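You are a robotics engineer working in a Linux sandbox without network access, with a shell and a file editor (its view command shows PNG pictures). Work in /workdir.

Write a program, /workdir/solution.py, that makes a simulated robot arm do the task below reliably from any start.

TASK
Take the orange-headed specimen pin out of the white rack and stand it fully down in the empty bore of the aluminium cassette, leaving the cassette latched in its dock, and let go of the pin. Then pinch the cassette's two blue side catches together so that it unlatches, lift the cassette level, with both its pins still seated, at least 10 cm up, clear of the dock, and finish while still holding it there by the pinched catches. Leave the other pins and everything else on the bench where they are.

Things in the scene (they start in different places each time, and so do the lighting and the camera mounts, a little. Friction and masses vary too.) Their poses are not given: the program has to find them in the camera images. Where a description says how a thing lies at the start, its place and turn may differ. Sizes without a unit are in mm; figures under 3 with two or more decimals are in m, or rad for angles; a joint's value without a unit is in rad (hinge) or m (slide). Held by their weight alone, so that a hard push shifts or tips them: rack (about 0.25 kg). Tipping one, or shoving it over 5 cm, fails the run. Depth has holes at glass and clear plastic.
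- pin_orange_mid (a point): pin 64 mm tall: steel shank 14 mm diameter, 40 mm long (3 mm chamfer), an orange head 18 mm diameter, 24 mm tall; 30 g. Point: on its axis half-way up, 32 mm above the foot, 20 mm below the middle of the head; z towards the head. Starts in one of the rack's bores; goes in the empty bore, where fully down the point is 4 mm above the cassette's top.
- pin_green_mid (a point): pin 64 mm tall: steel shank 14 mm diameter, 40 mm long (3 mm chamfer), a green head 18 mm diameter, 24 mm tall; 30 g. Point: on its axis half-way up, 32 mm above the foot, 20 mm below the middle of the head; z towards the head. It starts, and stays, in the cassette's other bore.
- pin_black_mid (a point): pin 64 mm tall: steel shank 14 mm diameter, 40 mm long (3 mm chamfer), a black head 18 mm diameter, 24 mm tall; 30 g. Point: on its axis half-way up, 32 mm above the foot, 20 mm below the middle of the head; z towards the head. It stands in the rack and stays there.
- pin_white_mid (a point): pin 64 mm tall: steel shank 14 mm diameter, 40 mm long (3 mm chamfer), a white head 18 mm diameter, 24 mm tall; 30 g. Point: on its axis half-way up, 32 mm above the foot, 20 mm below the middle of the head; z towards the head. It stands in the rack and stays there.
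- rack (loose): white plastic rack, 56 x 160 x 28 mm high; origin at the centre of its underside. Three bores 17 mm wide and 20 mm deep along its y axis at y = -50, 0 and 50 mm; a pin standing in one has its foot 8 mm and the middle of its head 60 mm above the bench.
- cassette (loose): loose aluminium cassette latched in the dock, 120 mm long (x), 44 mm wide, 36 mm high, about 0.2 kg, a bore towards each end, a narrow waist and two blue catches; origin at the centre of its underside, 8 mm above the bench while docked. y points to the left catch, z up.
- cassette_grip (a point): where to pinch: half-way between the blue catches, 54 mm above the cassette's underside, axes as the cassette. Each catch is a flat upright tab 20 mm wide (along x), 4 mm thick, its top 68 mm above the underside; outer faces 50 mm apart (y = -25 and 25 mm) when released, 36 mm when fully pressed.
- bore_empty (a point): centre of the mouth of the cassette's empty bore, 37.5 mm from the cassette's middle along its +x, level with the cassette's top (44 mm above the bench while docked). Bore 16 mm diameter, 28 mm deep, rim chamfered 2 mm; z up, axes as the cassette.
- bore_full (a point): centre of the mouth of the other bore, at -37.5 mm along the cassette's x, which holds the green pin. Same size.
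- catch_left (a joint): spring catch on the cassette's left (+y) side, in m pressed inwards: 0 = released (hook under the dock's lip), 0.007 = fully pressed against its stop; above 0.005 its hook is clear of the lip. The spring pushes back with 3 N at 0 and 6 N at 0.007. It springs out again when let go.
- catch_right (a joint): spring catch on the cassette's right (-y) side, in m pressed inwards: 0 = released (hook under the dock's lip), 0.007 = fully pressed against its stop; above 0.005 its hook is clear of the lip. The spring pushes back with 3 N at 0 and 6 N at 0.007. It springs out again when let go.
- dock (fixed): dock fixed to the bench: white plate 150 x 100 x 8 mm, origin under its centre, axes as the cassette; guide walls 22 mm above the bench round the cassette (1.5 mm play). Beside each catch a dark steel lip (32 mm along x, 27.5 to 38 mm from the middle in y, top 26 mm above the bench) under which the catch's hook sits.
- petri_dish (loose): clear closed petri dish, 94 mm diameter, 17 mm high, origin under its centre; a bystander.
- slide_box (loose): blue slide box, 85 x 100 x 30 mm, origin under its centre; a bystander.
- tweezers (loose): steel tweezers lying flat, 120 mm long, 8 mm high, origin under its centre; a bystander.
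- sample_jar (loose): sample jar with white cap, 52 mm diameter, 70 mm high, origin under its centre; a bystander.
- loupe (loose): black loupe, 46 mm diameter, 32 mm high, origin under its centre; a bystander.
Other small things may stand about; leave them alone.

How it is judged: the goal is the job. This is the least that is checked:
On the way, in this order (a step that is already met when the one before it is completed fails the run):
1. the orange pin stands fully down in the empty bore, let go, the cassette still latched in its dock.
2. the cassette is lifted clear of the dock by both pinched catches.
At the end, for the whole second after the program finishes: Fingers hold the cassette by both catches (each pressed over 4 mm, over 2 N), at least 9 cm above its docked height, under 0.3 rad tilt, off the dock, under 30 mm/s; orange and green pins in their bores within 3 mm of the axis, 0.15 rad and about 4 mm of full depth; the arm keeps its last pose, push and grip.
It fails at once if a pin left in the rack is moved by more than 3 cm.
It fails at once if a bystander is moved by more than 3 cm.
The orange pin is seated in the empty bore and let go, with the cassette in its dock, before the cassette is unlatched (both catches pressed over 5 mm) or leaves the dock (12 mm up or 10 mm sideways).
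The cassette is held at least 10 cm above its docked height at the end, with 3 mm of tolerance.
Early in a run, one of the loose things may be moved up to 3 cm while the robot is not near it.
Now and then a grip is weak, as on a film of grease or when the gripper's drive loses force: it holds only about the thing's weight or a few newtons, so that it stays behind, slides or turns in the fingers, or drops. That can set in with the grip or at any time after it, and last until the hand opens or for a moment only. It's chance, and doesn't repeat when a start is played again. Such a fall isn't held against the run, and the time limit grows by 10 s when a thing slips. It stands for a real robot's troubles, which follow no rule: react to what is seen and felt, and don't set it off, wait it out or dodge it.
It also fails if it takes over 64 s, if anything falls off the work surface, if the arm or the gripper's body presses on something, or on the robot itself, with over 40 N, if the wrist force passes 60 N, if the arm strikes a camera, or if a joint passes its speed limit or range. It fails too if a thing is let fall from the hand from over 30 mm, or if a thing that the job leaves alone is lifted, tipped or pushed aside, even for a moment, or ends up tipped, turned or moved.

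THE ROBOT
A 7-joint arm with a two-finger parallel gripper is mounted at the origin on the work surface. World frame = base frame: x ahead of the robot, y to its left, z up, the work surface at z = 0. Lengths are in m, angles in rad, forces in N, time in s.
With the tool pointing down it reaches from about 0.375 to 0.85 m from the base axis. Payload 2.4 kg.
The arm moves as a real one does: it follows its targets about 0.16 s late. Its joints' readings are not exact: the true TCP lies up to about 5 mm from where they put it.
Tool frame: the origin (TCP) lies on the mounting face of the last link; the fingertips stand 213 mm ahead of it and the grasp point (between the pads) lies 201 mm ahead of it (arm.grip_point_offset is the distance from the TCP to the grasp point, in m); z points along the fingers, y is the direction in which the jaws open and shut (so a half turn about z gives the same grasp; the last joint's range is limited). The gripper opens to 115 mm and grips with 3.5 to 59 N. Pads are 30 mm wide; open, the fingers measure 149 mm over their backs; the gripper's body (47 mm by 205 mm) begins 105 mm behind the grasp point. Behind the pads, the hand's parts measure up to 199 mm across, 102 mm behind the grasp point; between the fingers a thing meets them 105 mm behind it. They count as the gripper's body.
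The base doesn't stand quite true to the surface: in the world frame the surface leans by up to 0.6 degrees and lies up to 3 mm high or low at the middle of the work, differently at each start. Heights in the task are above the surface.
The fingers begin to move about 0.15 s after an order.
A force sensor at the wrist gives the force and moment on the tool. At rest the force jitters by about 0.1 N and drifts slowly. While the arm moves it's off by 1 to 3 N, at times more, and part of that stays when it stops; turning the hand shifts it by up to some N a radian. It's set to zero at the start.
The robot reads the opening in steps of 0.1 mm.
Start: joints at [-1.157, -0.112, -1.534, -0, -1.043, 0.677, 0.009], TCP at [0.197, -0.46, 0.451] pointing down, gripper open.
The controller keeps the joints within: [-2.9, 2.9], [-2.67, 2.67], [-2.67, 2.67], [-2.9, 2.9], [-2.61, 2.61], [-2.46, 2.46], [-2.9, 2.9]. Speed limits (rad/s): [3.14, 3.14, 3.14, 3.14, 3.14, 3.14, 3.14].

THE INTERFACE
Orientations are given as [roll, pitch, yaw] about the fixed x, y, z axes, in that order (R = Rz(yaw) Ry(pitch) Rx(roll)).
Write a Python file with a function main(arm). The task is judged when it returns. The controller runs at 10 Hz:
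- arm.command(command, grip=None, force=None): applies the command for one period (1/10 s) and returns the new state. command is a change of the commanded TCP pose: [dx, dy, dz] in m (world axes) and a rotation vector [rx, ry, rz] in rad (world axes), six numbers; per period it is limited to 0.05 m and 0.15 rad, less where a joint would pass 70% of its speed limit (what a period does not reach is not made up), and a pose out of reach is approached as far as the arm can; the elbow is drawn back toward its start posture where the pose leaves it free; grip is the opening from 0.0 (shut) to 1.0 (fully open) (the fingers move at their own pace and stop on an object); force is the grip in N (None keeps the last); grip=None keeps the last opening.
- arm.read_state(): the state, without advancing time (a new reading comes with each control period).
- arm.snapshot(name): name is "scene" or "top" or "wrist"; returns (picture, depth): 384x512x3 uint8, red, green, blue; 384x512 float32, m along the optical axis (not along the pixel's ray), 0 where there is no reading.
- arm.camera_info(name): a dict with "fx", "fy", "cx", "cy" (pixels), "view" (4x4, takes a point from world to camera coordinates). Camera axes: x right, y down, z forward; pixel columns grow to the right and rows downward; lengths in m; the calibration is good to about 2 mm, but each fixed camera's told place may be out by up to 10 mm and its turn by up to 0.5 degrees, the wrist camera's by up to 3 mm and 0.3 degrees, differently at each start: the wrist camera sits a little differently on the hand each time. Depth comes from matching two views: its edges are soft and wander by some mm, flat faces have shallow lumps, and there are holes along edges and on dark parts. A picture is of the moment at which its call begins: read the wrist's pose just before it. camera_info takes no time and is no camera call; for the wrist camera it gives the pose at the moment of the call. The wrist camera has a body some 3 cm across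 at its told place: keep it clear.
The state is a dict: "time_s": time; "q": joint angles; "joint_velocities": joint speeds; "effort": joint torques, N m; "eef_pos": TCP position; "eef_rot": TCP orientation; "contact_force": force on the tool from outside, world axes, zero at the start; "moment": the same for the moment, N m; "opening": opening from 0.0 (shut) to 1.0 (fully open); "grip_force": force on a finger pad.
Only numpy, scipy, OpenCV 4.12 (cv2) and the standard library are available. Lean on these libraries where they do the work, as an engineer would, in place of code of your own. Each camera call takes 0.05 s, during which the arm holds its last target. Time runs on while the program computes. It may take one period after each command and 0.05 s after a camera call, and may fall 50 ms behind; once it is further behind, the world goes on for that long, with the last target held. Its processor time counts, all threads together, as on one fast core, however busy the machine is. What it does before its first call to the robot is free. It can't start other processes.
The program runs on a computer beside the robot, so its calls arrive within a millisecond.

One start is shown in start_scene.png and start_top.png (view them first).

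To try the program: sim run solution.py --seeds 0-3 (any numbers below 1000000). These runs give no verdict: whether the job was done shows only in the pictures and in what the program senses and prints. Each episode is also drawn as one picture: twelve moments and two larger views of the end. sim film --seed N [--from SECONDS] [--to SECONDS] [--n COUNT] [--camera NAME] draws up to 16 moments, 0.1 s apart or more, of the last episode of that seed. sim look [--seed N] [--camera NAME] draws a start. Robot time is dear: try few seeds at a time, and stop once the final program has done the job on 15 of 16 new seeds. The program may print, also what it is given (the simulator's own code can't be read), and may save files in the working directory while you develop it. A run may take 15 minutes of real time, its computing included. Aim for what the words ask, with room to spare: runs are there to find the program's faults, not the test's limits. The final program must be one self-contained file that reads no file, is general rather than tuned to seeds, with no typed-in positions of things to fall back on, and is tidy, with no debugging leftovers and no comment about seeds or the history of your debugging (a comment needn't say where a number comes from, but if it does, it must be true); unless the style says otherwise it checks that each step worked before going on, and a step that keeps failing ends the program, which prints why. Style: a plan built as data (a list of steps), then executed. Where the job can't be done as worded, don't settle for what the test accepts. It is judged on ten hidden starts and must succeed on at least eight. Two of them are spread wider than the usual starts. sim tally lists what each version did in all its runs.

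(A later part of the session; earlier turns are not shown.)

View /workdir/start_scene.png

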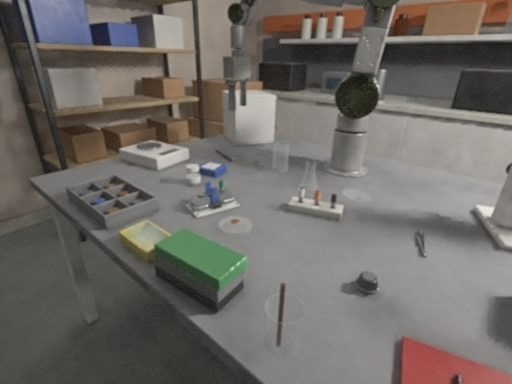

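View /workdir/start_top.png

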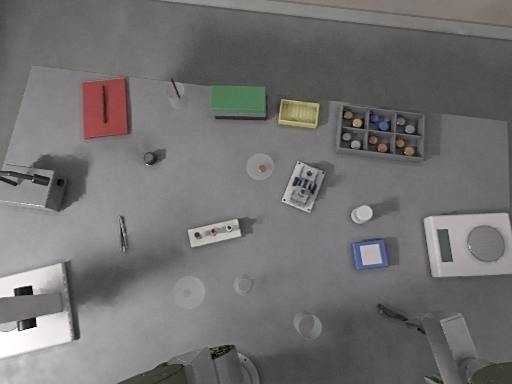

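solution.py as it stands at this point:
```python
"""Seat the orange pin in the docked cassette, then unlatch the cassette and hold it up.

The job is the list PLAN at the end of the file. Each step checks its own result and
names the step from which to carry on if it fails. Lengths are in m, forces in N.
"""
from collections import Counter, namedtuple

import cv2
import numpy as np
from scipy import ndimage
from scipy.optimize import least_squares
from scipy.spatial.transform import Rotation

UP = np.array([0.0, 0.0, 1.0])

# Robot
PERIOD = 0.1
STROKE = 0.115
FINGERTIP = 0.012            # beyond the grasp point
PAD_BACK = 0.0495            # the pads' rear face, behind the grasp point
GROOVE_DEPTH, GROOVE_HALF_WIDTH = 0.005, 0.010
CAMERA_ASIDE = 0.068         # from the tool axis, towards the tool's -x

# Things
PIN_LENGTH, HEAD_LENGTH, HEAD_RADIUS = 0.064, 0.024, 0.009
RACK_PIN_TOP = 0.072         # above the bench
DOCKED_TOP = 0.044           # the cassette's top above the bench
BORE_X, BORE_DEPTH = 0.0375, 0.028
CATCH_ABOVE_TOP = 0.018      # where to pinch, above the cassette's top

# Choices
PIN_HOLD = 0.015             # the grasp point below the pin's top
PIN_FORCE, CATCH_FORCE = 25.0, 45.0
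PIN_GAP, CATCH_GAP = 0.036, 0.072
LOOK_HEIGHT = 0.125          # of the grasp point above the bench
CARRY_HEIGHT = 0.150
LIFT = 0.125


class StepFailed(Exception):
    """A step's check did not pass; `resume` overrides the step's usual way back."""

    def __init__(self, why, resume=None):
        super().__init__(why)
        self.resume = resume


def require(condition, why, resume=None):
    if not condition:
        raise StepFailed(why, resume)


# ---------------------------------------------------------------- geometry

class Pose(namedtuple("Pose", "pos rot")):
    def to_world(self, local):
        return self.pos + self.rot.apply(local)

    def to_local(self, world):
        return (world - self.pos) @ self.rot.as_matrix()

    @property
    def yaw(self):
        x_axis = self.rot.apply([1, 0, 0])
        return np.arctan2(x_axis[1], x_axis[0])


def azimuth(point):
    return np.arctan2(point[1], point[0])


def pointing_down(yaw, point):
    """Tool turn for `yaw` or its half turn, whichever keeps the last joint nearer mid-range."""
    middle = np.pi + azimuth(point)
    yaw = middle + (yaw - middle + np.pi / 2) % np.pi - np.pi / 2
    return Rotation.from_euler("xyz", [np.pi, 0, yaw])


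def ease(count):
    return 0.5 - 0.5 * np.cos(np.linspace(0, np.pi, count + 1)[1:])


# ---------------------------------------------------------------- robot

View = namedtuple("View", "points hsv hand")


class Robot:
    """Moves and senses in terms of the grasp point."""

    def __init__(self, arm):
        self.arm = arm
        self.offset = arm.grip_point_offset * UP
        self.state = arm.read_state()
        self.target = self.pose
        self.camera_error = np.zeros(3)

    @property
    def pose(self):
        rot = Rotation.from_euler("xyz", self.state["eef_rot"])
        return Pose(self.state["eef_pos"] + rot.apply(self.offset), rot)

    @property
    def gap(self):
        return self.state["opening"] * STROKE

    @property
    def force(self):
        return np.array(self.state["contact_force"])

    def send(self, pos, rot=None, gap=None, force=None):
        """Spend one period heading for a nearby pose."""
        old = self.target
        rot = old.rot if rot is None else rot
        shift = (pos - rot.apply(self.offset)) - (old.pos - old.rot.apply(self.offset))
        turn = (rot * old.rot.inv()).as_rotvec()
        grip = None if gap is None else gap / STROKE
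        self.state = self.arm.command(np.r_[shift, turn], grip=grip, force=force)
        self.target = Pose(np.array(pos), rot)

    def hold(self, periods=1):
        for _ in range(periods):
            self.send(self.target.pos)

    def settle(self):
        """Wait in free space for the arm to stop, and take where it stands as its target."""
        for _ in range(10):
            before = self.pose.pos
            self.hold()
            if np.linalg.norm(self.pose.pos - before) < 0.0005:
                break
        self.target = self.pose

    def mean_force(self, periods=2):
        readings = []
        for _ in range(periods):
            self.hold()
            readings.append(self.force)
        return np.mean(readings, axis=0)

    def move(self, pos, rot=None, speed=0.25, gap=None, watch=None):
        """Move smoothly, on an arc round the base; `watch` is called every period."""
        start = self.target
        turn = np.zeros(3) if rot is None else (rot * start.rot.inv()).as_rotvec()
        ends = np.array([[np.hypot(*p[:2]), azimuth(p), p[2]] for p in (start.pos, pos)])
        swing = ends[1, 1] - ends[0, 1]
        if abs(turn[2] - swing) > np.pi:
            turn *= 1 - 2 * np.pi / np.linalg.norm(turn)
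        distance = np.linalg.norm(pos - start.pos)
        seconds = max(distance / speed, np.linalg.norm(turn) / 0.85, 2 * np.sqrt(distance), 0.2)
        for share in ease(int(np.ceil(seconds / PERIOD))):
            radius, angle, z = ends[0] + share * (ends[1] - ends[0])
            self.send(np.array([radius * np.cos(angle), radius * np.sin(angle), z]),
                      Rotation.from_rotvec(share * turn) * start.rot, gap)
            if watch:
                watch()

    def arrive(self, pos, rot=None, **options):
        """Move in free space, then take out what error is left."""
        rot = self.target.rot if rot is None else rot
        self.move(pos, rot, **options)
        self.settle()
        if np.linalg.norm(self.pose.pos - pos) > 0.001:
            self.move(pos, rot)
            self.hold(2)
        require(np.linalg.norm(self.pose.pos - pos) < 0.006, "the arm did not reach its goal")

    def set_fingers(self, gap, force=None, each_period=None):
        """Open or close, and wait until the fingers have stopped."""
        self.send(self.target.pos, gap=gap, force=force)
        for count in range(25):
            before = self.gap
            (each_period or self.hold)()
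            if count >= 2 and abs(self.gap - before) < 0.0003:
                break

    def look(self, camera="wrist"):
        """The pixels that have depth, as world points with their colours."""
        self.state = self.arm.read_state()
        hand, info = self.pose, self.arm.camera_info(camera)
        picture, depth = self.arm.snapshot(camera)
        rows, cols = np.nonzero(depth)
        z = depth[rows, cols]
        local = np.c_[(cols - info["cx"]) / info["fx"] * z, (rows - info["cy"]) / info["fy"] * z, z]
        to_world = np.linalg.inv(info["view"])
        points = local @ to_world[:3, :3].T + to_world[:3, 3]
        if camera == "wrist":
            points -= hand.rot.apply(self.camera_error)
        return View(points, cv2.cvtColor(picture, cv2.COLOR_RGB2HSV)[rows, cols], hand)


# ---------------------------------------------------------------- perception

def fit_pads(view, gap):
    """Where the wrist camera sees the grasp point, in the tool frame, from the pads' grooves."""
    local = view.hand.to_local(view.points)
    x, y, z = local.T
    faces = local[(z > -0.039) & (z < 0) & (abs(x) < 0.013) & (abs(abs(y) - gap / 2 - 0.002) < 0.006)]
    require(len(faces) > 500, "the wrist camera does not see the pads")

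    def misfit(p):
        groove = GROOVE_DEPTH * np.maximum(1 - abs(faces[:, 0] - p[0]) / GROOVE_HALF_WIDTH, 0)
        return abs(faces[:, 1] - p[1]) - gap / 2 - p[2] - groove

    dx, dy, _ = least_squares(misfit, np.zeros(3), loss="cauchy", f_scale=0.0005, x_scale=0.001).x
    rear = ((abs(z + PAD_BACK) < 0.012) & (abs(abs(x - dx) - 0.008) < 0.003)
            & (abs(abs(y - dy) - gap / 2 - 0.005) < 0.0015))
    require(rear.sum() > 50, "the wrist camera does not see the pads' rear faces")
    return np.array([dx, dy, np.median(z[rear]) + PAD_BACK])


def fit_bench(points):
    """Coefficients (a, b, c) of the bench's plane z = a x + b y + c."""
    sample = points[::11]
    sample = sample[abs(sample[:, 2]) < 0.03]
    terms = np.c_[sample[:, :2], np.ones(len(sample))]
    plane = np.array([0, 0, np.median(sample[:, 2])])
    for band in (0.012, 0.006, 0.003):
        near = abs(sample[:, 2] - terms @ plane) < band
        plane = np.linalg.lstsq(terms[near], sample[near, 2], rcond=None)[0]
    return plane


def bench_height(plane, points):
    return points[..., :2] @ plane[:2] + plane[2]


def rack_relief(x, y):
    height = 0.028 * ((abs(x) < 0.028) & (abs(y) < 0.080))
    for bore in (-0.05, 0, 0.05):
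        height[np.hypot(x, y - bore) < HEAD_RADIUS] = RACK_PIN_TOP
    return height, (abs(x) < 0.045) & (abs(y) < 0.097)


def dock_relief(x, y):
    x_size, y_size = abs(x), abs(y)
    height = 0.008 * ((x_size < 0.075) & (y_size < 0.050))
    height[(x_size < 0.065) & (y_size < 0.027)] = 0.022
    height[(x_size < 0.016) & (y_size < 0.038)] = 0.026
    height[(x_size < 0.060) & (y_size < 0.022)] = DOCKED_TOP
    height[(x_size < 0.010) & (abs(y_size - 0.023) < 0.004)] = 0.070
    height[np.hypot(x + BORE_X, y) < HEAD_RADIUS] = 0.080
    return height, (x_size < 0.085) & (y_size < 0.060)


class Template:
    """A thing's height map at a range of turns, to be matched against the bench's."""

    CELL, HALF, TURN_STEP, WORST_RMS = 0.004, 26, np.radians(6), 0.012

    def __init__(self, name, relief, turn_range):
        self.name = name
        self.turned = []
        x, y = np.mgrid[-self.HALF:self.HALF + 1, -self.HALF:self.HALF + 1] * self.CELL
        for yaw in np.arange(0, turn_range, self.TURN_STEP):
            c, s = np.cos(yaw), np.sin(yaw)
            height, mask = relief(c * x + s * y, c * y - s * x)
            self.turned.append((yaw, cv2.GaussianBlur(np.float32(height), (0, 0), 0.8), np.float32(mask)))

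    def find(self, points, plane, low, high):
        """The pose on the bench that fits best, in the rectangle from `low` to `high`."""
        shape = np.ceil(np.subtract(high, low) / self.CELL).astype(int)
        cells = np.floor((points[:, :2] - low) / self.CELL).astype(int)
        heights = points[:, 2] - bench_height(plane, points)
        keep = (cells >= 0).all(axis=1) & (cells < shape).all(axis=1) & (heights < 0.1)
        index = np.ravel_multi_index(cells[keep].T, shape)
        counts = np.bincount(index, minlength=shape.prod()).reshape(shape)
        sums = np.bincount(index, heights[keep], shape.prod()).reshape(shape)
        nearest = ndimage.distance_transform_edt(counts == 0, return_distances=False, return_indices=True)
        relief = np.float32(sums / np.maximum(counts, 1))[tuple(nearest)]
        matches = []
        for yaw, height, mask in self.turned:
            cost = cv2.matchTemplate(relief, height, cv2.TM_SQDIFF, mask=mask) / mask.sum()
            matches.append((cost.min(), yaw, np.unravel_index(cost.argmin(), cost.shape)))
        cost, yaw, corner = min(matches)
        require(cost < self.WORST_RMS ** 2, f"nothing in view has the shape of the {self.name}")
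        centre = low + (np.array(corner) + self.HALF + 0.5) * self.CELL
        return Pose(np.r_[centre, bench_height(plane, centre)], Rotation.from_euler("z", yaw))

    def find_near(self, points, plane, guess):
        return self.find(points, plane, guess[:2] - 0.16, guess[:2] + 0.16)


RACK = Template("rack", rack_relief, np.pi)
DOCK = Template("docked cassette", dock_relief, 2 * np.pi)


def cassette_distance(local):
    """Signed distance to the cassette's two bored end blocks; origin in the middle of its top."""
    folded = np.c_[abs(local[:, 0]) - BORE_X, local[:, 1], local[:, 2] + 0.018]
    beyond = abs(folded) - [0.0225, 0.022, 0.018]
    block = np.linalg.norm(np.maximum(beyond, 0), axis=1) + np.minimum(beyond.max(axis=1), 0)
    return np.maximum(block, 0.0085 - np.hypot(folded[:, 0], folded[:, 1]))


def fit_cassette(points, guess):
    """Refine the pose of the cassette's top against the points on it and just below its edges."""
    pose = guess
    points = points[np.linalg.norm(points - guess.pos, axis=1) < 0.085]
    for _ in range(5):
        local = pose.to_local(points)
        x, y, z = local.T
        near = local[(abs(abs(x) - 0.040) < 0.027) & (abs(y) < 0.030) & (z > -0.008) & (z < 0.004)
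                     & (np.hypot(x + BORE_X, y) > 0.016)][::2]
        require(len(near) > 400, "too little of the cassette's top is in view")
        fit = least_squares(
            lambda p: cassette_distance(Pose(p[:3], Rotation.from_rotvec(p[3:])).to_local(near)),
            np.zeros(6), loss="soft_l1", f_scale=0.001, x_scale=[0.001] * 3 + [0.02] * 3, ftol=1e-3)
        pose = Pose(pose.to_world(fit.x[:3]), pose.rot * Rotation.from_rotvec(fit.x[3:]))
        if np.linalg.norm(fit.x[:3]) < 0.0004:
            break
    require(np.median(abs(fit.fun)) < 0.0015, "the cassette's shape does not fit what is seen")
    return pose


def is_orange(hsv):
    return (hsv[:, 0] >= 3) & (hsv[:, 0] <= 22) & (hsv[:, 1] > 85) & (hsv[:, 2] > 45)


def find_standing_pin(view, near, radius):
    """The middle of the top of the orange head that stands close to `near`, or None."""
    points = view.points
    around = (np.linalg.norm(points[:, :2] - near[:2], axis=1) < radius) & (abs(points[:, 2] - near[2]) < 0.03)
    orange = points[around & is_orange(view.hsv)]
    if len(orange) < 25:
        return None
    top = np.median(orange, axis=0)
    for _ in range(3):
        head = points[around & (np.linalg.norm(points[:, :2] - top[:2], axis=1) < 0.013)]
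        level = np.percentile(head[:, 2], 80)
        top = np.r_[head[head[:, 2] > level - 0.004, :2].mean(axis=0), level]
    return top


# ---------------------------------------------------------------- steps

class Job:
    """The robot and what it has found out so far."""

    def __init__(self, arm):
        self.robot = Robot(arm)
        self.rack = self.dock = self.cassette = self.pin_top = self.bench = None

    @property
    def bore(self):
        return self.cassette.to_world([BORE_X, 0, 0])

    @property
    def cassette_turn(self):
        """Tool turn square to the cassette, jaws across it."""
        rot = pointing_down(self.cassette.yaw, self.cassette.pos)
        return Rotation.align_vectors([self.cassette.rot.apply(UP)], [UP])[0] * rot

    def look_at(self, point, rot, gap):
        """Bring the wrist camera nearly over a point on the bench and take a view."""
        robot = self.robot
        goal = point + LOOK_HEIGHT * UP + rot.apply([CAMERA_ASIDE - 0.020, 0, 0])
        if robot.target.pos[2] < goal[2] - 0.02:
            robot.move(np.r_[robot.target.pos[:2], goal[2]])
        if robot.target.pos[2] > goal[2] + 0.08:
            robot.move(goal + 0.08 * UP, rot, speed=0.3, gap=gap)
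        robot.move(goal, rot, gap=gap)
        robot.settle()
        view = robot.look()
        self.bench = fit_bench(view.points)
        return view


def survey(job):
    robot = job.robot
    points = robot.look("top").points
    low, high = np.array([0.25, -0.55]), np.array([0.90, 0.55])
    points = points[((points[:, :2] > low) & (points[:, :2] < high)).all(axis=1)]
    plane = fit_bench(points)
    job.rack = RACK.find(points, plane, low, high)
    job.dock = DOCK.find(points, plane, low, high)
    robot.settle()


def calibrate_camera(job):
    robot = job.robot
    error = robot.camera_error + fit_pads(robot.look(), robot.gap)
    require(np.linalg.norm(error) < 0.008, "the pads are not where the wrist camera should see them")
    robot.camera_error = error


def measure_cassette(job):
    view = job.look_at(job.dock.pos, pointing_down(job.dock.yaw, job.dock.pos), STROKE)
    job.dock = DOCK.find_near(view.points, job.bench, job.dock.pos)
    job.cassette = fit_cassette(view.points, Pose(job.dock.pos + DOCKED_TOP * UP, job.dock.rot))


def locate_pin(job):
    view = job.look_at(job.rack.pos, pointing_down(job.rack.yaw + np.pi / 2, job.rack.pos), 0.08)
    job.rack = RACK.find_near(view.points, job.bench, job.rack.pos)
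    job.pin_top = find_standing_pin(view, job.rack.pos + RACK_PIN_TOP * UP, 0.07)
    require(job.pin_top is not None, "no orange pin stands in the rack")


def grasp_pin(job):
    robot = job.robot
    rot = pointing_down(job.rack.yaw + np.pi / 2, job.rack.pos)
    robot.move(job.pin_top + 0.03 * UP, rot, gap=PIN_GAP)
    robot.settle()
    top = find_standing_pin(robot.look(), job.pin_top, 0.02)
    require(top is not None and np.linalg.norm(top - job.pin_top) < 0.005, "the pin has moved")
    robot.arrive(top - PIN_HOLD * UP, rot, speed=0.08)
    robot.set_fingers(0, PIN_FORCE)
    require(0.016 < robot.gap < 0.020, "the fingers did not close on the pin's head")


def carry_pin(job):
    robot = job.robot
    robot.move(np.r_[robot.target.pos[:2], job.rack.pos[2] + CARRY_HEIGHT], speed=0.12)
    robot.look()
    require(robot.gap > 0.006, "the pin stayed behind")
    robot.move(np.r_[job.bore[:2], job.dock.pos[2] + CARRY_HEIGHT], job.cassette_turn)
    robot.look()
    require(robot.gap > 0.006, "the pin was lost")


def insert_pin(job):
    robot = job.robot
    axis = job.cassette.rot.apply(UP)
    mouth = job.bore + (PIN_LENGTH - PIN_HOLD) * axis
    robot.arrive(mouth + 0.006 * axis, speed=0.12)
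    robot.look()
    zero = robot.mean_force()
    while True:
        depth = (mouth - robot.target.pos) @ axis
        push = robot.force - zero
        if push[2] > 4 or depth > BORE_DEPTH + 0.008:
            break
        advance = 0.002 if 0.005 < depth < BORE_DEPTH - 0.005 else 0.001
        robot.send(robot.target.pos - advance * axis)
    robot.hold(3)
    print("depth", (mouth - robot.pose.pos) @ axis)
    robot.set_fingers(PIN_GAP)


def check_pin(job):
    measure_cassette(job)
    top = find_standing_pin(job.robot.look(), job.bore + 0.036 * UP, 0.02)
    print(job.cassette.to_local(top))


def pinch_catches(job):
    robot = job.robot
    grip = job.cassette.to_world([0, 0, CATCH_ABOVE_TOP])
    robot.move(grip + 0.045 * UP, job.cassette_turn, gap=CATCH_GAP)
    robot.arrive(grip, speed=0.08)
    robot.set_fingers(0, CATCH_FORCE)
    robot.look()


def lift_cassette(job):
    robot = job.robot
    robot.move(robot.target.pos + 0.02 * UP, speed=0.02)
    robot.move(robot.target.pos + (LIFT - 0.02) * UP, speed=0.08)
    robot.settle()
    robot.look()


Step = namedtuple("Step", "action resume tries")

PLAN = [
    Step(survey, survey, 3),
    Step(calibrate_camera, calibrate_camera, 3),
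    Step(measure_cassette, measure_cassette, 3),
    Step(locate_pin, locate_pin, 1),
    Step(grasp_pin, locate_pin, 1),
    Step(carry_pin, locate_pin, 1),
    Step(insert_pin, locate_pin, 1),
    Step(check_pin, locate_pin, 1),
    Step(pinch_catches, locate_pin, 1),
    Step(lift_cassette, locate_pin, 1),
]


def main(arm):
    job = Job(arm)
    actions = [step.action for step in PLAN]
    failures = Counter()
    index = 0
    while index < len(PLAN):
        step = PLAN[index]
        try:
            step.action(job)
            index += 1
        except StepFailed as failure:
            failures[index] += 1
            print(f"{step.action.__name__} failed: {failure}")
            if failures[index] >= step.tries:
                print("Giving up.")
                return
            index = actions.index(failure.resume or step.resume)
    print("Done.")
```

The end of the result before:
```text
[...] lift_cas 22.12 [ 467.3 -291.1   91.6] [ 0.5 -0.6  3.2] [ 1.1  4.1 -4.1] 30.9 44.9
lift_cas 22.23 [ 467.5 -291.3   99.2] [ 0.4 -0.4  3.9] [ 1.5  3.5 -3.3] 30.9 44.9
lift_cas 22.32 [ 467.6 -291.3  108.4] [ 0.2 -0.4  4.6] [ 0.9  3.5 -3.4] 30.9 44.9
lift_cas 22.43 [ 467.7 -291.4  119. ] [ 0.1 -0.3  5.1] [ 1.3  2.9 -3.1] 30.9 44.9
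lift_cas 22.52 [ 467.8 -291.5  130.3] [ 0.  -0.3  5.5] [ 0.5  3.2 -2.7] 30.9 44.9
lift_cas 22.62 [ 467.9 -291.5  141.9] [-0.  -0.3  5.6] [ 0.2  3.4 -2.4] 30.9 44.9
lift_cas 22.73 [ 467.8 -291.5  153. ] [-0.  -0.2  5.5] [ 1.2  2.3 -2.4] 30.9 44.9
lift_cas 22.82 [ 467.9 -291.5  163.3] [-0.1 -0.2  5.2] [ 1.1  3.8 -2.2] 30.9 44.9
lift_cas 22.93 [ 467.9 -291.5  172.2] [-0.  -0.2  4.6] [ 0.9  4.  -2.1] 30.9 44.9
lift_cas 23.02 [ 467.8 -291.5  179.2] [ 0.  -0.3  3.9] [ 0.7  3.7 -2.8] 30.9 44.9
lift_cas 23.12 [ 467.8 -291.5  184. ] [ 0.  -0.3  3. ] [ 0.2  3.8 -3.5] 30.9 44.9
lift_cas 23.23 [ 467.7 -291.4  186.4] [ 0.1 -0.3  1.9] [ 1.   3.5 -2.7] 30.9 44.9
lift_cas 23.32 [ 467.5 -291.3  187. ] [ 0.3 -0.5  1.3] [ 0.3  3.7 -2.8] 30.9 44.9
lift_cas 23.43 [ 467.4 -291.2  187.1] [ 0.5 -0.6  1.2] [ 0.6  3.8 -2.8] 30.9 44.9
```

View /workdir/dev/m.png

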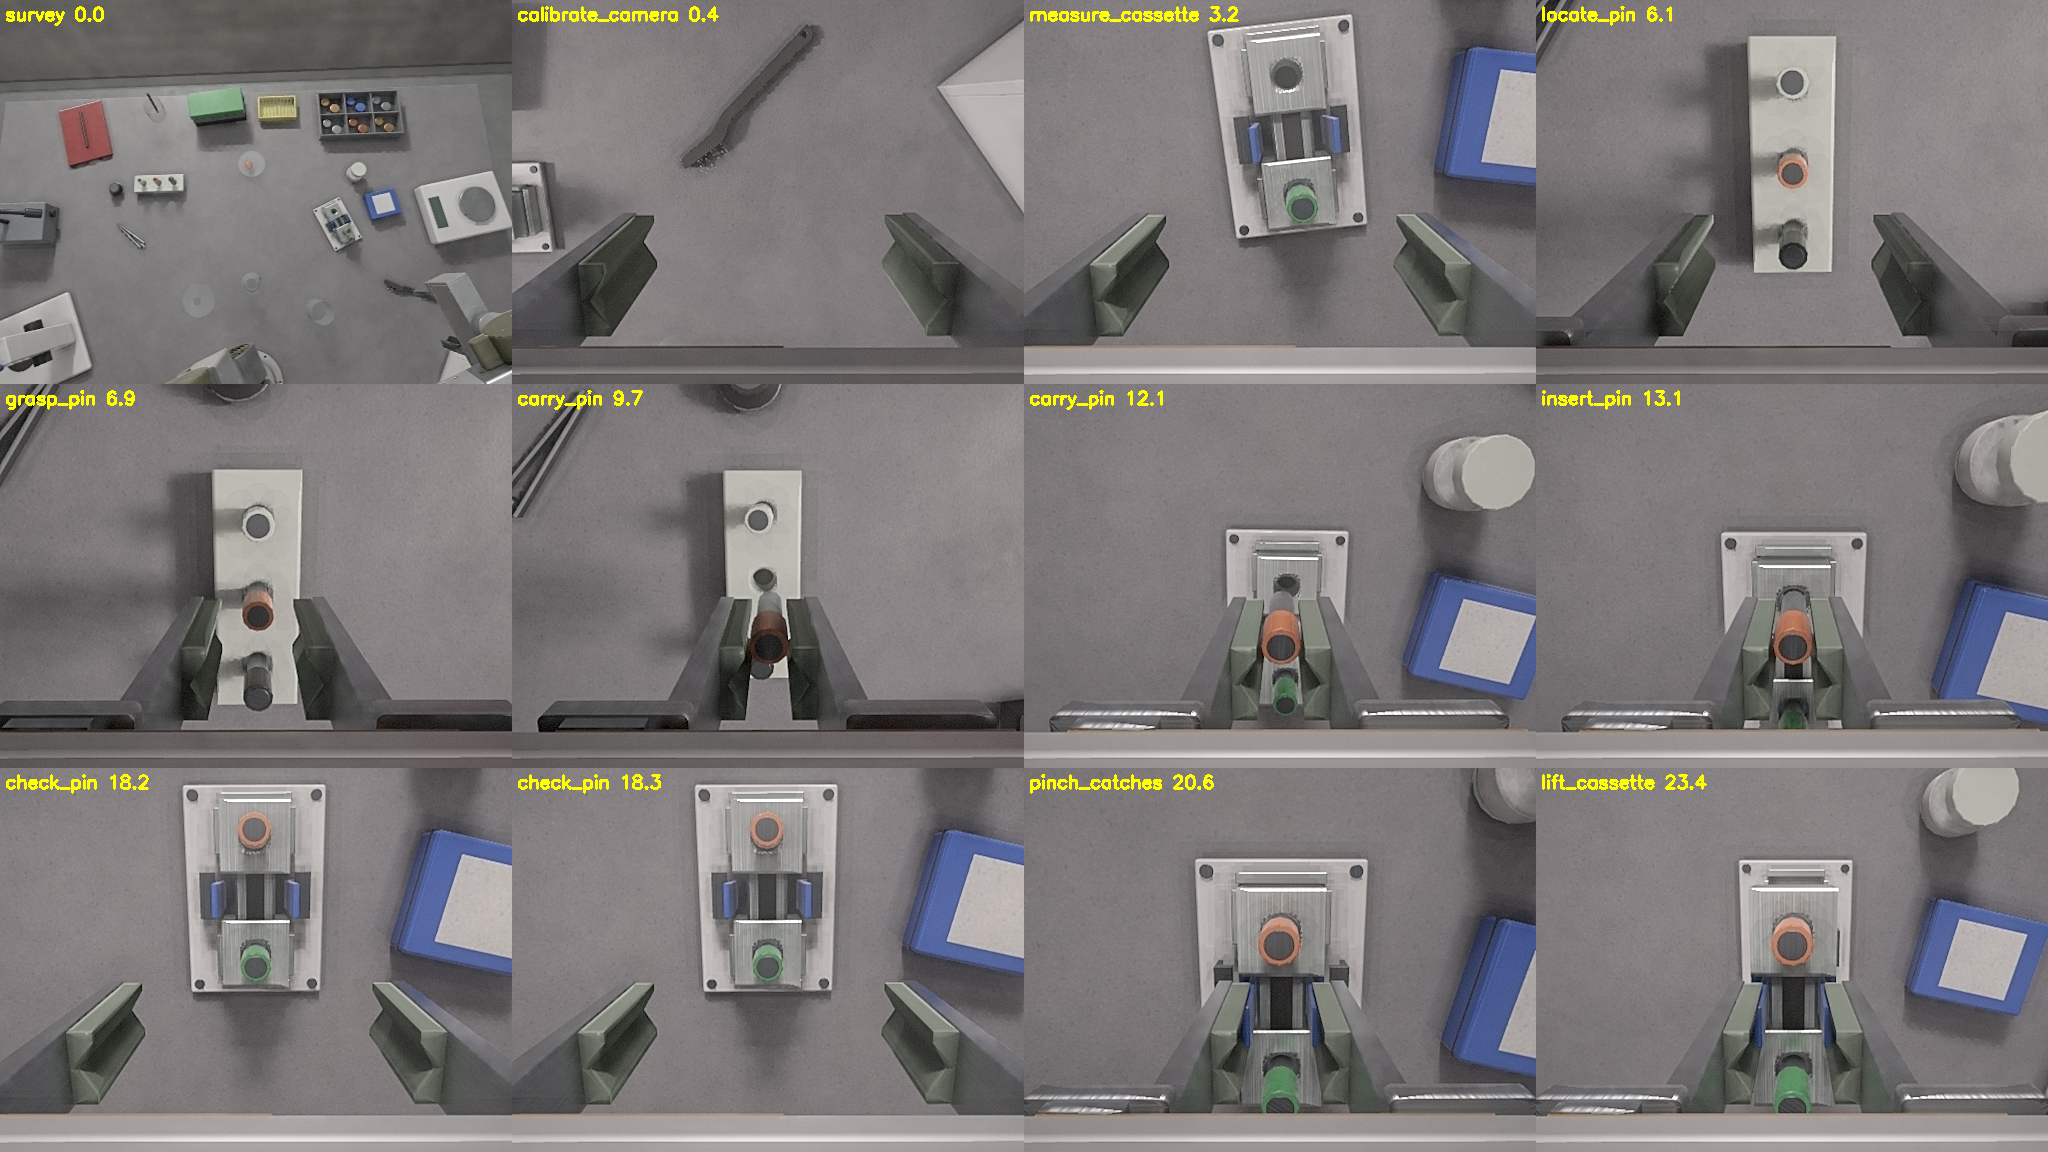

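```bash
cd /workdir; cat > dev/lib.py <<'E'
import pickle,sys,numpy as np,cv2
sys.path.insert(0,'/workdir')
import solution as S
from scipy.spatial.transform import Rotation as R
np.set_printoptions(precision=1,suppress=True,linewidth=200)
class Fake:
    grip_point_offset=.2013
    def __init__(s,sn): s.sn=sn
    def read_state(s): return s.sn[2]
    def camera_info(s,n): return s.sn[3]
    def snapshot(s,n): return s.sn[4],s.sn[5]
def view(sn):
    r=S.Robot(Fake(sn));r.camera_error=sn[6];return r.look(sn[1])
def load(t): return pickle.load(open('/workdir/dev/log_%s.pkl'%t,'rb'))
E
cat > dev/a.py <<'E'
from lib import *
log,sn=load('468_-292');o=[]
for k in (5,6,7,10,11):
    v=view(sn[k]);L=v.hand.to_local(v.points)*1000;m=(abs(L[:,1])<3)&(abs(L[:,0])<70)&(L[:,2]>-40)&(L[:,2]<70)
    im=np.full((660,840 if k>9 else 420,3),255,np.uint8);c=im.shape[1]//2
    for p,og in zip(L[m],S.is_orange(v.hsv[m])): cv2.circle(im,(int(c+p[0]*6),int(240+p[2]*6)),1,(0,120,255) if og else (0,0,0),-1)
    if k<9:
        cv2.rectangle(im,(c-54,240-90),(c+54,240+54),(255,0,0));cv2.rectangle(im,(c-42,294),(c+42,534),(255,0,0))
    if k!=10:o.append(im)
cv2.imwrite('/workdir/dev/o.png',np.hstack(o))
E
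python3 dev/a.py
```

View /workdir/dev/o.png

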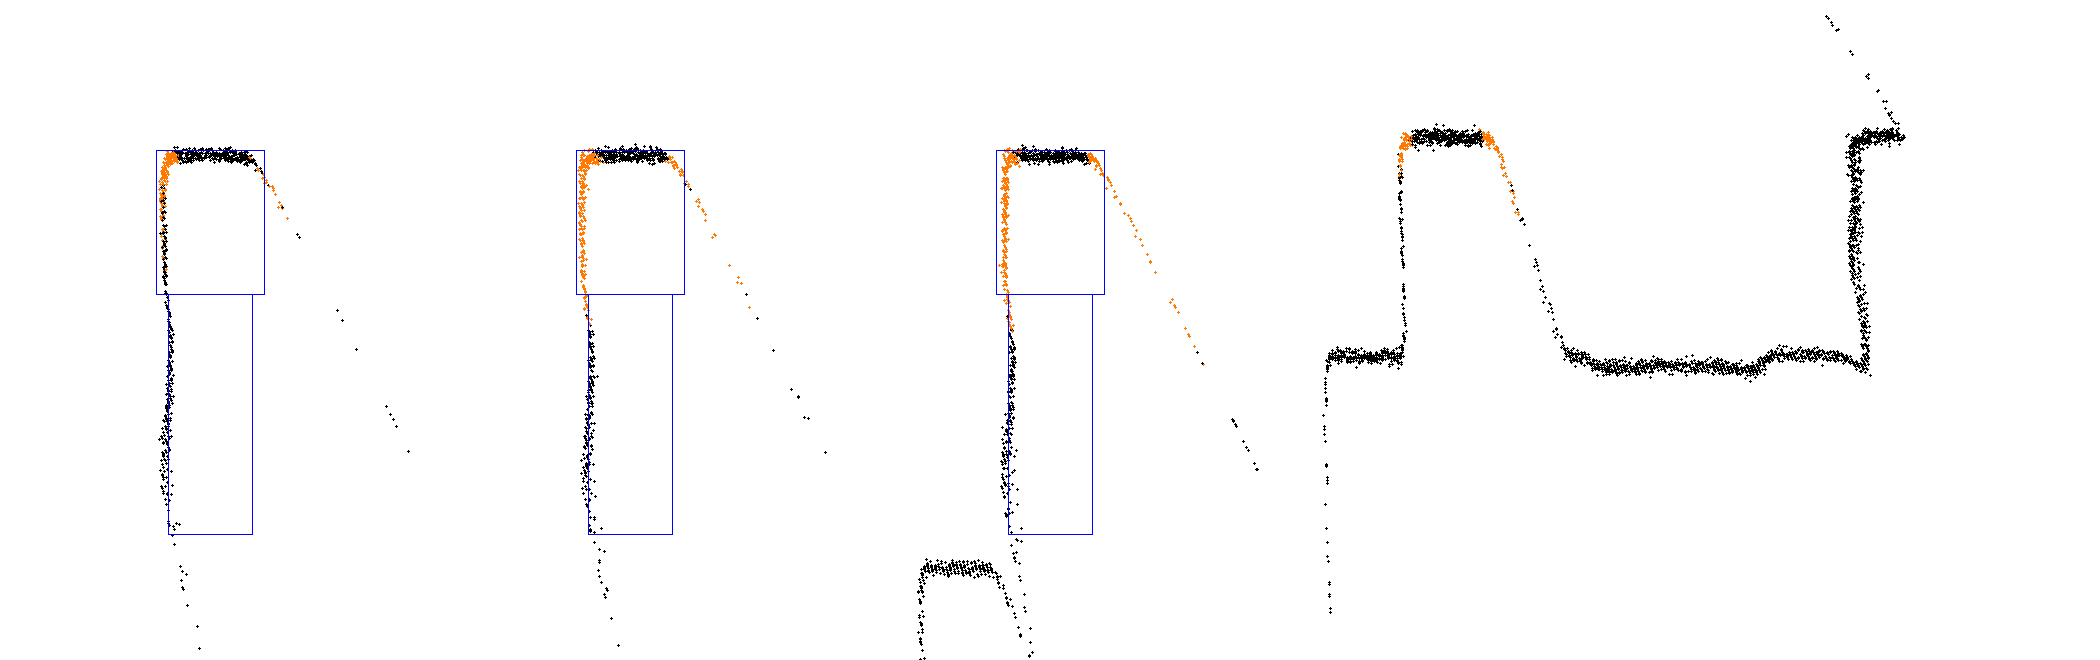

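```bash
cd /workdir; python3 - <<'E'
s=open('solution.py').read()
a=s.index('# ---------------------------------------------------------------- steps')
s=s[:a]
s=s.replace("PAD_BACK = 0.0495 ","PAD_BACK = 0.0518 ").replace("(hsv[:, 2] > 45)","(hsv[:, 2] > 25)").replace("25.0, 45.0","25.0, 30.0")
s=s.replace("(np.hypot(x + BORE_X, y) > 0.016)][::2]","(np.hypot(x + BORE_X, y) > 0.016)][::2]")
s+='''HeldPin = namedtuple("HeldPin", "foot axis")


def pin_distance(along, radial):
    """Signed distance to a pin, from the height above its foot and the distance off its axis."""
    def cylinder(radius, start, end):
        beyond = np.c_[radial - radius, np.maximum(start - along, along - end)]
        return np.linalg.norm(np.maximum(beyond, 0), axis=1) + np.minimum(beyond.max(axis=1), 0)

    return np.minimum(cylinder(SHANK_RADIUS, 0, PIN_LENGTH),
                      cylinder(HEAD_RADIUS - 0.0007, PIN_LENGTH - HEAD_LENGTH, PIN_LENGTH))


def fit_held_pin(view):
    """Foot and foot-to-head direction of the pin between the pads, in the tool frame."""
    local = view.hand.to_local(view.points)
    between = (abs(local[:, 1]) < 0.003) & (abs(local[:, 0]) < 0.06) & (local[:, 2] > -0.045)
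    head = local[between & (local[:, 2] < 0.04) & is_orange(view.hsv)]
    require(len(head) > 20, "no orange head is seen between the fingers")
    head = np.median(head, axis=0)
    points = local[between & (np.linalg.norm(local - head, axis=1) < 0.05)]

    def placed(p):
        axis = np.array([np.sin(p[2]), 0, -np.cos(p[2])])
        return HeldPin(np.array([p[0], 0, p[1]]) - (PIN_LENGTH - HEAD_LENGTH / 2) * axis, axis)

    def misfit(p):
        foot, axis = placed(p)
        along = (points - foot) @ axis
        return pin_distance(along, np.linalg.norm(points - foot - np.outer(along, axis), axis=1))

    fits = [least_squares(misfit, [head[0] + 0.006, head[2] + 0.006, lean], loss="cauchy",
                          f_scale=0.001, x_scale=[0.001, 0.001, 0.03], ftol=1e-3)
            for lean in (-0.8, 0, 0.8)]
    best = min(fits, key=lambda fit: fit.cost)
    require(np.median(abs(best.fun)) < 0.0015, "the pin's shape does not fit what is in the hand")
    return placed(best.x)


def cassette_sag(view):
    """How far the cassette's end under the wrist camera hangs below where it was pinched."""
    x, y, z = view.hand.to_local(view.points).T
    patch = (x > -0.055) & (x < -0.022) & (abs(abs(y) - 0.016) < 0.003) & (z > -0.01)
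    return np.median(z[patch]) - CATCH_ABOVE_TOP if patch.sum() > 50 else np.inf


# ---------------------------------------------------------------- steps

class Job:
    """The robot and what it has found out so far."""

    def __init__(self, arm):
        self.robot = Robot(arm)
        self.bench = self.rack = self.dock = self.cassette = None
        self.pin_top = self.pin_turn = self.held_pin = None

    @property
    def bore(self):
        return self.cassette.to_world([BORE_X, 0, 0])

    @property
    def cassette_turn(self):
        """Tool turn square to the cassette, jaws across it."""
        rot = pointing_down(self.cassette.yaw, self.cassette.pos)
        return Rotation.align_vectors([self.cassette.rot.apply(UP)], [UP])[0] * rot

    def look_at(self, point, rot):
        """Bring the wrist camera nearly over a point on the bench and take a view."""
        robot = self.robot
        goal = point + LOOK_HEIGHT * UP + rot.apply([CAMERA_ASIDE - 0.020, 0, 0])
        if robot.target.pos[2] < goal[2] - 0.01:
            robot.move(np.r_[robot.target.pos[:2], goal[2]])
        if robot.target.pos[2] > goal[2] + 0.08:
            robot.move(goal + 0.08 * UP, rot, speed=0.3, gap=STROKE)
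        robot.move(goal, rot, gap=STROKE)
        robot.settle()
        view = robot.look()
        self.bench = fit_bench(view.points)
        return view


def survey(job):
    robot = job.robot
    points = robot.look("top").points
    low, high = np.array([0.25, -0.55]), np.array([0.90, 0.55])
    points = points[((points[:, :2] > low) & (points[:, :2] < high)).all(axis=1)]
    plane = fit_bench(points)
    job.rack = RACK.find(points, plane, low, high)
    job.dock = DOCK.find(points, plane, low, high)
    robot.settle()


def calibrate_camera(job):
    robot = job.robot
    error = robot.camera_error + fit_pads(robot.look(), robot.gap)
    require(np.linalg.norm(error) < 0.008, "the pads are not where the wrist camera should see them")
    robot.camera_error = error


def measure_cassette(job):
    view = job.look_at(job.dock.pos, pointing_down(job.dock.yaw, job.dock.pos))
    job.dock = DOCK.find_near(view.points, job.bench, job.dock.pos)
    job.cassette = fit_cassette(view.points, Pose(job.dock.pos + DOCKED_TOP * UP, job.dock.rot))
    return view


def locate_pin(job):
    view = job.look_at(job.rack.pos, pointing_down(job.rack.yaw + np.pi / 2, job.rack.pos))
    job.rack = RACK.find_near(view.points, job.bench, job.rack.pos)
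    job.pin_top = find_standing_pin(view, job.rack.pos + RACK_PIN_TOP * UP, 0.07)
    job.pin_turn = pointing_down(job.rack.yaw + np.pi / 2, job.rack.pos)
    require(job.pin_top is not None, "no orange pin stands in the rack")


def grasp_pin(job):
    robot = job.robot
    robot.move(job.pin_top + 0.03 * UP, job.pin_turn, gap=PIN_GAP)
    robot.settle()
    top = find_standing_pin(robot.look(), job.pin_top, 0.02)
    require(top is not None and np.linalg.norm(top - job.pin_top) < 0.005, "the pin has moved")
    robot.arrive(top - PIN_HOLD * UP, job.pin_turn, speed=0.08)
    robot.set_fingers(0, PIN_FORCE)
    require(abs(robot.gap - 2 * HEAD_RADIUS) < 0.002, "the fingers did not close on the pin's head")


def draw_pin(job):
    robot = job.robot
    robot.move(robot.target.pos + 0.015 * UP)
    robot.hold()
    pin = fit_held_pin(robot.look())
    print("draw", pin.foot.round(4), pin.axis.round(3), robot.state["grip_force"])
    require(pin.foot[2] < PIN_LENGTH - PIN_HOLD + 0.004, "the pin slides in the fingers")
    robot.move(np.r_[robot.target.pos[:2], job.rack.pos[2] + CARRY_HEIGHT], speed=0.12)
    pin = fit_held_pin(robot.look())
    print("up", pin.foot.round(4), pin.axis.round(3), robot.state["grip_force"])


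def carry_pin(job):
    robot = job.robot
    robot.move(np.r_[job.bore[:2], job.dock.pos[2] + CARRY_HEIGHT], job.cassette_turn,
               watch=lambda: require(robot.gap > 0.01, "the pin fell"))
    job.held_pin = pin = fit_held_pin(robot.look())
    print("over", pin.foot.round(4), pin.axis.round(3), robot.state["grip_force"])


def insert_pin(job):
    robot = job.robot
    axis = job.cassette.rot.apply(UP)
    rot = job.cassette_turn * Rotation.align_vectors([-UP], [job.held_pin.axis])[0]
    mouth = job.bore - rot.apply(job.held_pin.foot)
    robot.arrive(mouth + 0.006 * axis, rot, speed=0.12)
    zero = robot.mean_force()
    while True:
        depth = (mouth - robot.target.pos) @ axis
        push = robot.force - zero
        if push[2] > 3 or depth > BORE_DEPTH + 0.005:
            break
        advance = 0.002 if 0.005 < depth < BORE_DEPTH - 0.005 else 0.001
        robot.send(robot.target.pos - advance * axis)
    print("depth", (mouth - robot.pose.pos) @ axis)
    robot.set_fingers(PIN_GAP)


def check_pin(job):
    top = find_standing_pin(measure_cassette(job), job.bore + 0.036 * UP, 0.02)
    print("seat", job.cassette.to_local(top).round(4))


def pinch_catches(job):
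    robot = job.robot
    grip = job.cassette.to_world([0, 0, CATCH_ABOVE_TOP])
    robot.move(grip + 0.045 * UP, job.cassette_turn, gap=CATCH_GAP)
    robot.arrive(grip, speed=0.08)
    robot.set_fingers(0, CATCH_FORCE)
    print("pinch", robot.gap, cassette_sag(robot.look()))


def lift_cassette(job):
    robot = job.robot
    sags = []
    watch = lambda: sags.append(cassette_sag(robot.look()))
    robot.move(robot.target.pos + 0.02 * UP, speed=0.03, watch=watch)
    robot.move(robot.target.pos + (LIFT - 0.02) * UP, speed=0.12, watch=watch)
    robot.settle()
    watch()
    print((np.array(sags) * 1000).round(1).tolist(), robot.gap)


Step = namedtuple("Step", "action resume tries")

PLAN = [
    Step(survey, survey, 3),
    Step(calibrate_camera, calibrate_camera, 3),
    Step(measure_cassette, measure_cassette, 3),
    Step(locate_pin, locate_pin, 1),
    Step(grasp_pin, locate_pin, 1),
    Step(draw_pin, locate_pin, 1),
    Step(carry_pin, locate_pin, 1),
    Step(insert_pin, locate_pin, 1),
    Step(check_pin, locate_pin, 1),
    Step(pinch_catches, locate_pin, 1),
    Step(lift_cassette, locate_pin, 1),
]


def main(arm):
    job = Job(arm)
    actions = [step.action for step in PLAN]
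    failures = Counter()
    index = 0
    while index < len(PLAN):
        step = PLAN[index]
        try:
            step.action(job)
            index += 1
        except StepFailed as failure:
            failures[index] += 1
            print(f"{step.action.__name__} failed: {failure}")
            if failures[index] >= step.tries:
                print("Giving up.")
                return
            index = actions.index(failure.resume or step.resume)
    print("Done.")
'''
s=s.replace("PIN_LENGTH, HEAD_LENGTH, HEAD_RADIUS = 0.064, 0.024, 0.009","PIN_LENGTH, SHANK_RADIUS = 0.064, 0.007\nHEAD_LENGTH, HEAD_RADIUS = 0.024, 0.009")
open('solution.py','w').write(s)
w=open('dev/wrap.py').read()
w=w.replace("    _pk.dump","""    print('weak',[(l[0],round(l[1]['time_s'],1),round(l[1]['grip_force'],1)) for l in a.log if l[0] in ('draw_pin','carry_pin','lift_cassette') and l[1]['grip_force']<20][:12])
    _pk.dump""")
open('dev/wrap.py','w').write(w)
E
cat > dev/a.py <<'E'
from lib import *
import time
log,sn=load('468_-292');o=[]
for k in (5,6,7):
    t=time.time();v=view(sn[k]);t1=time.time();p=S.fit_held_pin(v);print(p.foot*1000,p.axis*57,t1-t,time.time()-t1)
for k in (10,11): print(S.cassette_sag(view(sn[k])))
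E
python3 dev/a.py; cat solution.py dev/wrap.py > dev/run.py; sim run dev/run.py --seeds 2-7
```

```text
[-0.8  0.  50. ] [  1.4   0.  -57. ] 0.020165443420410156 0.03832697868347168
[-0.2  0.  50. ] [  0.5   0.  -57. ] 0.010797977447509766 0.033069610595703125
[-0.5  0.  50.1] [  1.3   0.  -57. ] 0.010268449783325195 0.0342864990234375
0.0012574502463243396
0.0012820294042234746
seed 2: ran (22.36 s, 0.41 s of it while the program computed)
  peaks (forces smoothed over 0.04 s; joint_speed as a share of its limit): {'wrist_N': 9.24, 'joint_speed': 0.32}
  printed:
    draw [0.0023 0.     0.0486] [-0.021  0.    -1.   ] 24.997220635414124
    up [0.0034 0.     0.0485] [-0.041  0.    -0.999] 24.996822774410248
    over [0.0028 0.     0.0486] [-0.03  0.   -1.  ] 24.995653331279755
    depth 0.027438648852459443
    seat [ 0.0373 -0.0004  0.0363]
    pinch 0.032501560874089494 0.0005478627593481673
    [0.6, 0.5, 0.6, 0.6, 0.6, 0.6, 0.6, 0.6, 0.6, 0.6, 0.6, 0.5, 0.6, 0.6, 0.6, 0.6, 0.6] 0.03238987166146375
    Done.
    survey@0.0 calibrate_camera@0.5 measure_cassette@0.6 locate_pin@3.8 grasp_pin@5.3 draw_pin@7.9 carry_pin@9.1 insert_pin@10.1 check_pin@14.4 pinch_catches@16.1 lift_cassette@18.3
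    tag 492_59 cam [ 2.3 -0.4  0.9]
    weak []
seed 3: ran (8.62 s, 0.32 s of it while the program computed)
  peaks (forces smoothed over 0.04 s; joint_speed as a share of its limit): {'wrist_N': 1.85, 'joint_speed': 0.25}
  printed:
    draw_pin failed: the pin's shape does not fit what is in the hand
    Giving up.
    survey@0.0 calibrate_camera@0.4 measure_cassette@0.5 locate_pin@3.5 grasp_pin@4.7 draw_pin@6.9
    tag 562_-110 cam [-0.  -0.1 -1.5]
    weak [('draw_pin', 7.0, 3.2), ('draw_pin', 7.1, 1.4), ('draw_pin', 7.2, 1.5), ('draw_pin', 7.3, 1.4)]
seed 4: ran (20.25 s, 0.4 s of it while the program computed)
  peaks (forces smoothed over 0.04 s; joint_speed as a share of its limit): {'wrist_N': 8.02, 'joint_speed': 0.65}
  printed:
    draw [0.0014 0.     0.0493] [ 0.015  0.    -1.   ] 24.98648464679718
    up [0.0027 0.     0.0493] [-0.018  0.    -1.   ] 24.987110495567322
    over [0.0028 0.     0.0494] [-0.019  0.    -1.   ] 24.986602663993835
    depth 0.02736627857383799
    Traceback (most recent call last):
      File "/workdir/dev/run.py", line 588, in main
        try: _main(a)
             ~~~~~^^^
      File "/workdir/dev/run.py", line 549, in main
        step.action(job)
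        ~~~~~~~~~~~^^^^^
      File "/workdir/dev/run.py", line 585, in __call__
        return s.f(j)
               ~~~^^^
      File "/workdir/dev/run.py", line 501, in check_pin
        print("seat", job.cassette.to_local(top).round(4))
                      ~~~~~~~~~~~~~~~~~~~~~^^^^^
      File "/workdir/dev/run.py", line 61, in to_local
        return (world - self.pos) @ self.rot.as_matrix()
                ~~~~~~^~~~~~~~~~
    TypeError: unsupported operand type(s) for -: 'NoneType' and 'float'
    
    survey@0.0 calibrate_camera@0.4 measure_cassette@0.5 locate_pin@4.3 grasp_pin@6.8 draw_pin@9.5 carry_pin@10.7 insert_pin@12.9 check_pin@17.2
    tag 516_227 cam [-0.3 -0.1  2. ]
    weak []
seed 5: ran (19.38 s, 0.43 s of it while the program computed)
  peaks (forces smoothed over 0.04 s; joint_speed as a share of its limit): {'wrist_N': 7.7, 'joint_speed': 0.31}
  printed:
    draw [-0.0001  0.      0.0483] [ 0.045  0.    -0.999] 24.999891221523285
    up [0.0013 0.     0.0483] [ 0.021  0.    -1.   ] 24.999639987945557
    over [0.0015 0.     0.0483] [ 0.018  0.    -1.   ] 24.99951660633087
    depth 0.02647401544152918
    Traceback (most recent call last):
      File "/workdir/dev/run.py", line 588, in main
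        try: _main(a)
             ~~~~~^^^
      File "/workdir/dev/run.py", line 549, in main
        step.action(job)
        ~~~~~~~~~~~^^^^^
      File "/workdir/dev/run.py", line 585, in __call__
        return s.f(j)
               ~~~^^^
      File "/workdir/dev/run.py", line 501, in check_pin
        print("seat", job.cassette.to_local(top).round(4))
                      ~~~~~~~~~~~~~~~~~~~~~^^^^^
      File "/workdir/dev/run.py", line 61, in to_local
        return (world - self.pos) @ self.rot.as_matrix()
                ~~~~~~^~~~~~~~~~
    TypeError: unsupported operand type(s) for -: 'NoneType' and 'float'
    
    survey@0.0 calibrate_camera@0.7 measure_cassette@0.8 locate_pin@3.6 grasp_pin@5.9 draw_pin@9.0 carry_pin@10.2 insert_pin@12.1 check_pin@16.3
    tag 544_-132 cam [-1.1 -0.9  2.2]
    weak []
seed 6: ran (19.04 s, 0.39 s of it while the program computed)
  peaks (forces smoothed over 0.04 s; joint_speed as a share of its limit): {'wrist_N': 10.7, 'joint_speed': 0.55}
  printed:
    draw [-0.0545  0.     -0.0128] [0.994 0.    0.11 ] 24.983773827552795
    up [0.002  0.     0.0492] [-0.021  0.    -1.   ] 24.984042942523956
    over [0.0021 0.     0.0492] [-0.024  0.    -1.   ] 24.984030425548553
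    depth 0.027094175774259554
    Traceback (most recent call last):
      File "/workdir/dev/run.py", line 588, in main
        try: _main(a)
             ~~~~~^^^
      File "/workdir/dev/run.py", line 549, in main
        step.action(job)
        ~~~~~~~~~~~^^^^^
      File "/workdir/dev/run.py", line 585, in __call__
        return s.f(j)
               ~~~^^^
      File "/workdir/dev/run.py", line 501, in check_pin
        print("seat", job.cassette.to_local(top).round(4))
                      ~~~~~~~~~~~~~~~~~~~~~^^^^^
      File "/workdir/dev/run.py", line 61, in to_local
        return (world - self.pos) @ self.rot.as_matrix()
                ~~~~~~^~~~~~~~~~
    TypeError: unsupported operand type(s) for -: 'NoneType' and 'float'
    
    survey@0.0 calibrate_camera@0.4 measure_cassette@0.4 locate_pin@3.8 grasp_pin@6.2 draw_pin@8.6 carry_pin@9.8 insert_pin@11.6 check_pin@16.0
    tag 480_128 cam [ 1.  -0.9 -1.9]
    weak []
seed 7: ran (10.99 s, 0.29 s of it while the program computed)
  peaks (forces smoothed over 0.04 s; joint_speed as a share of its limit): {'wrist_N': 1.78, 'joint_speed': 0.28}
  printed:
    draw_pin failed: the pin's shape does not fit what is in the hand
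    Giving up.
    survey@0.0 calibrate_camera@0.4 measure_cassette@0.4 locate_pin@3.4 grasp_pin@6.2 draw_pin@9.2
    tag 630_-106 cam [ 0.8  0.9 -0.5]
    weak []
seed 2 drawn, picture: /workdir/pics/film_10_2.png
seed 3 drawn, picture: /workdir/pics/film_10_3.png
seed 4 drawn, picture: /workdir/pics/film_10_4.png
seed 5 drawn, picture: /workdir/pics/film_10_5.png
seed 6 drawn, picture: /workdir/pics/film_10_6.png
seed 7 drawn, picture: /workdir/pics/film_10_7.png
6 run
```

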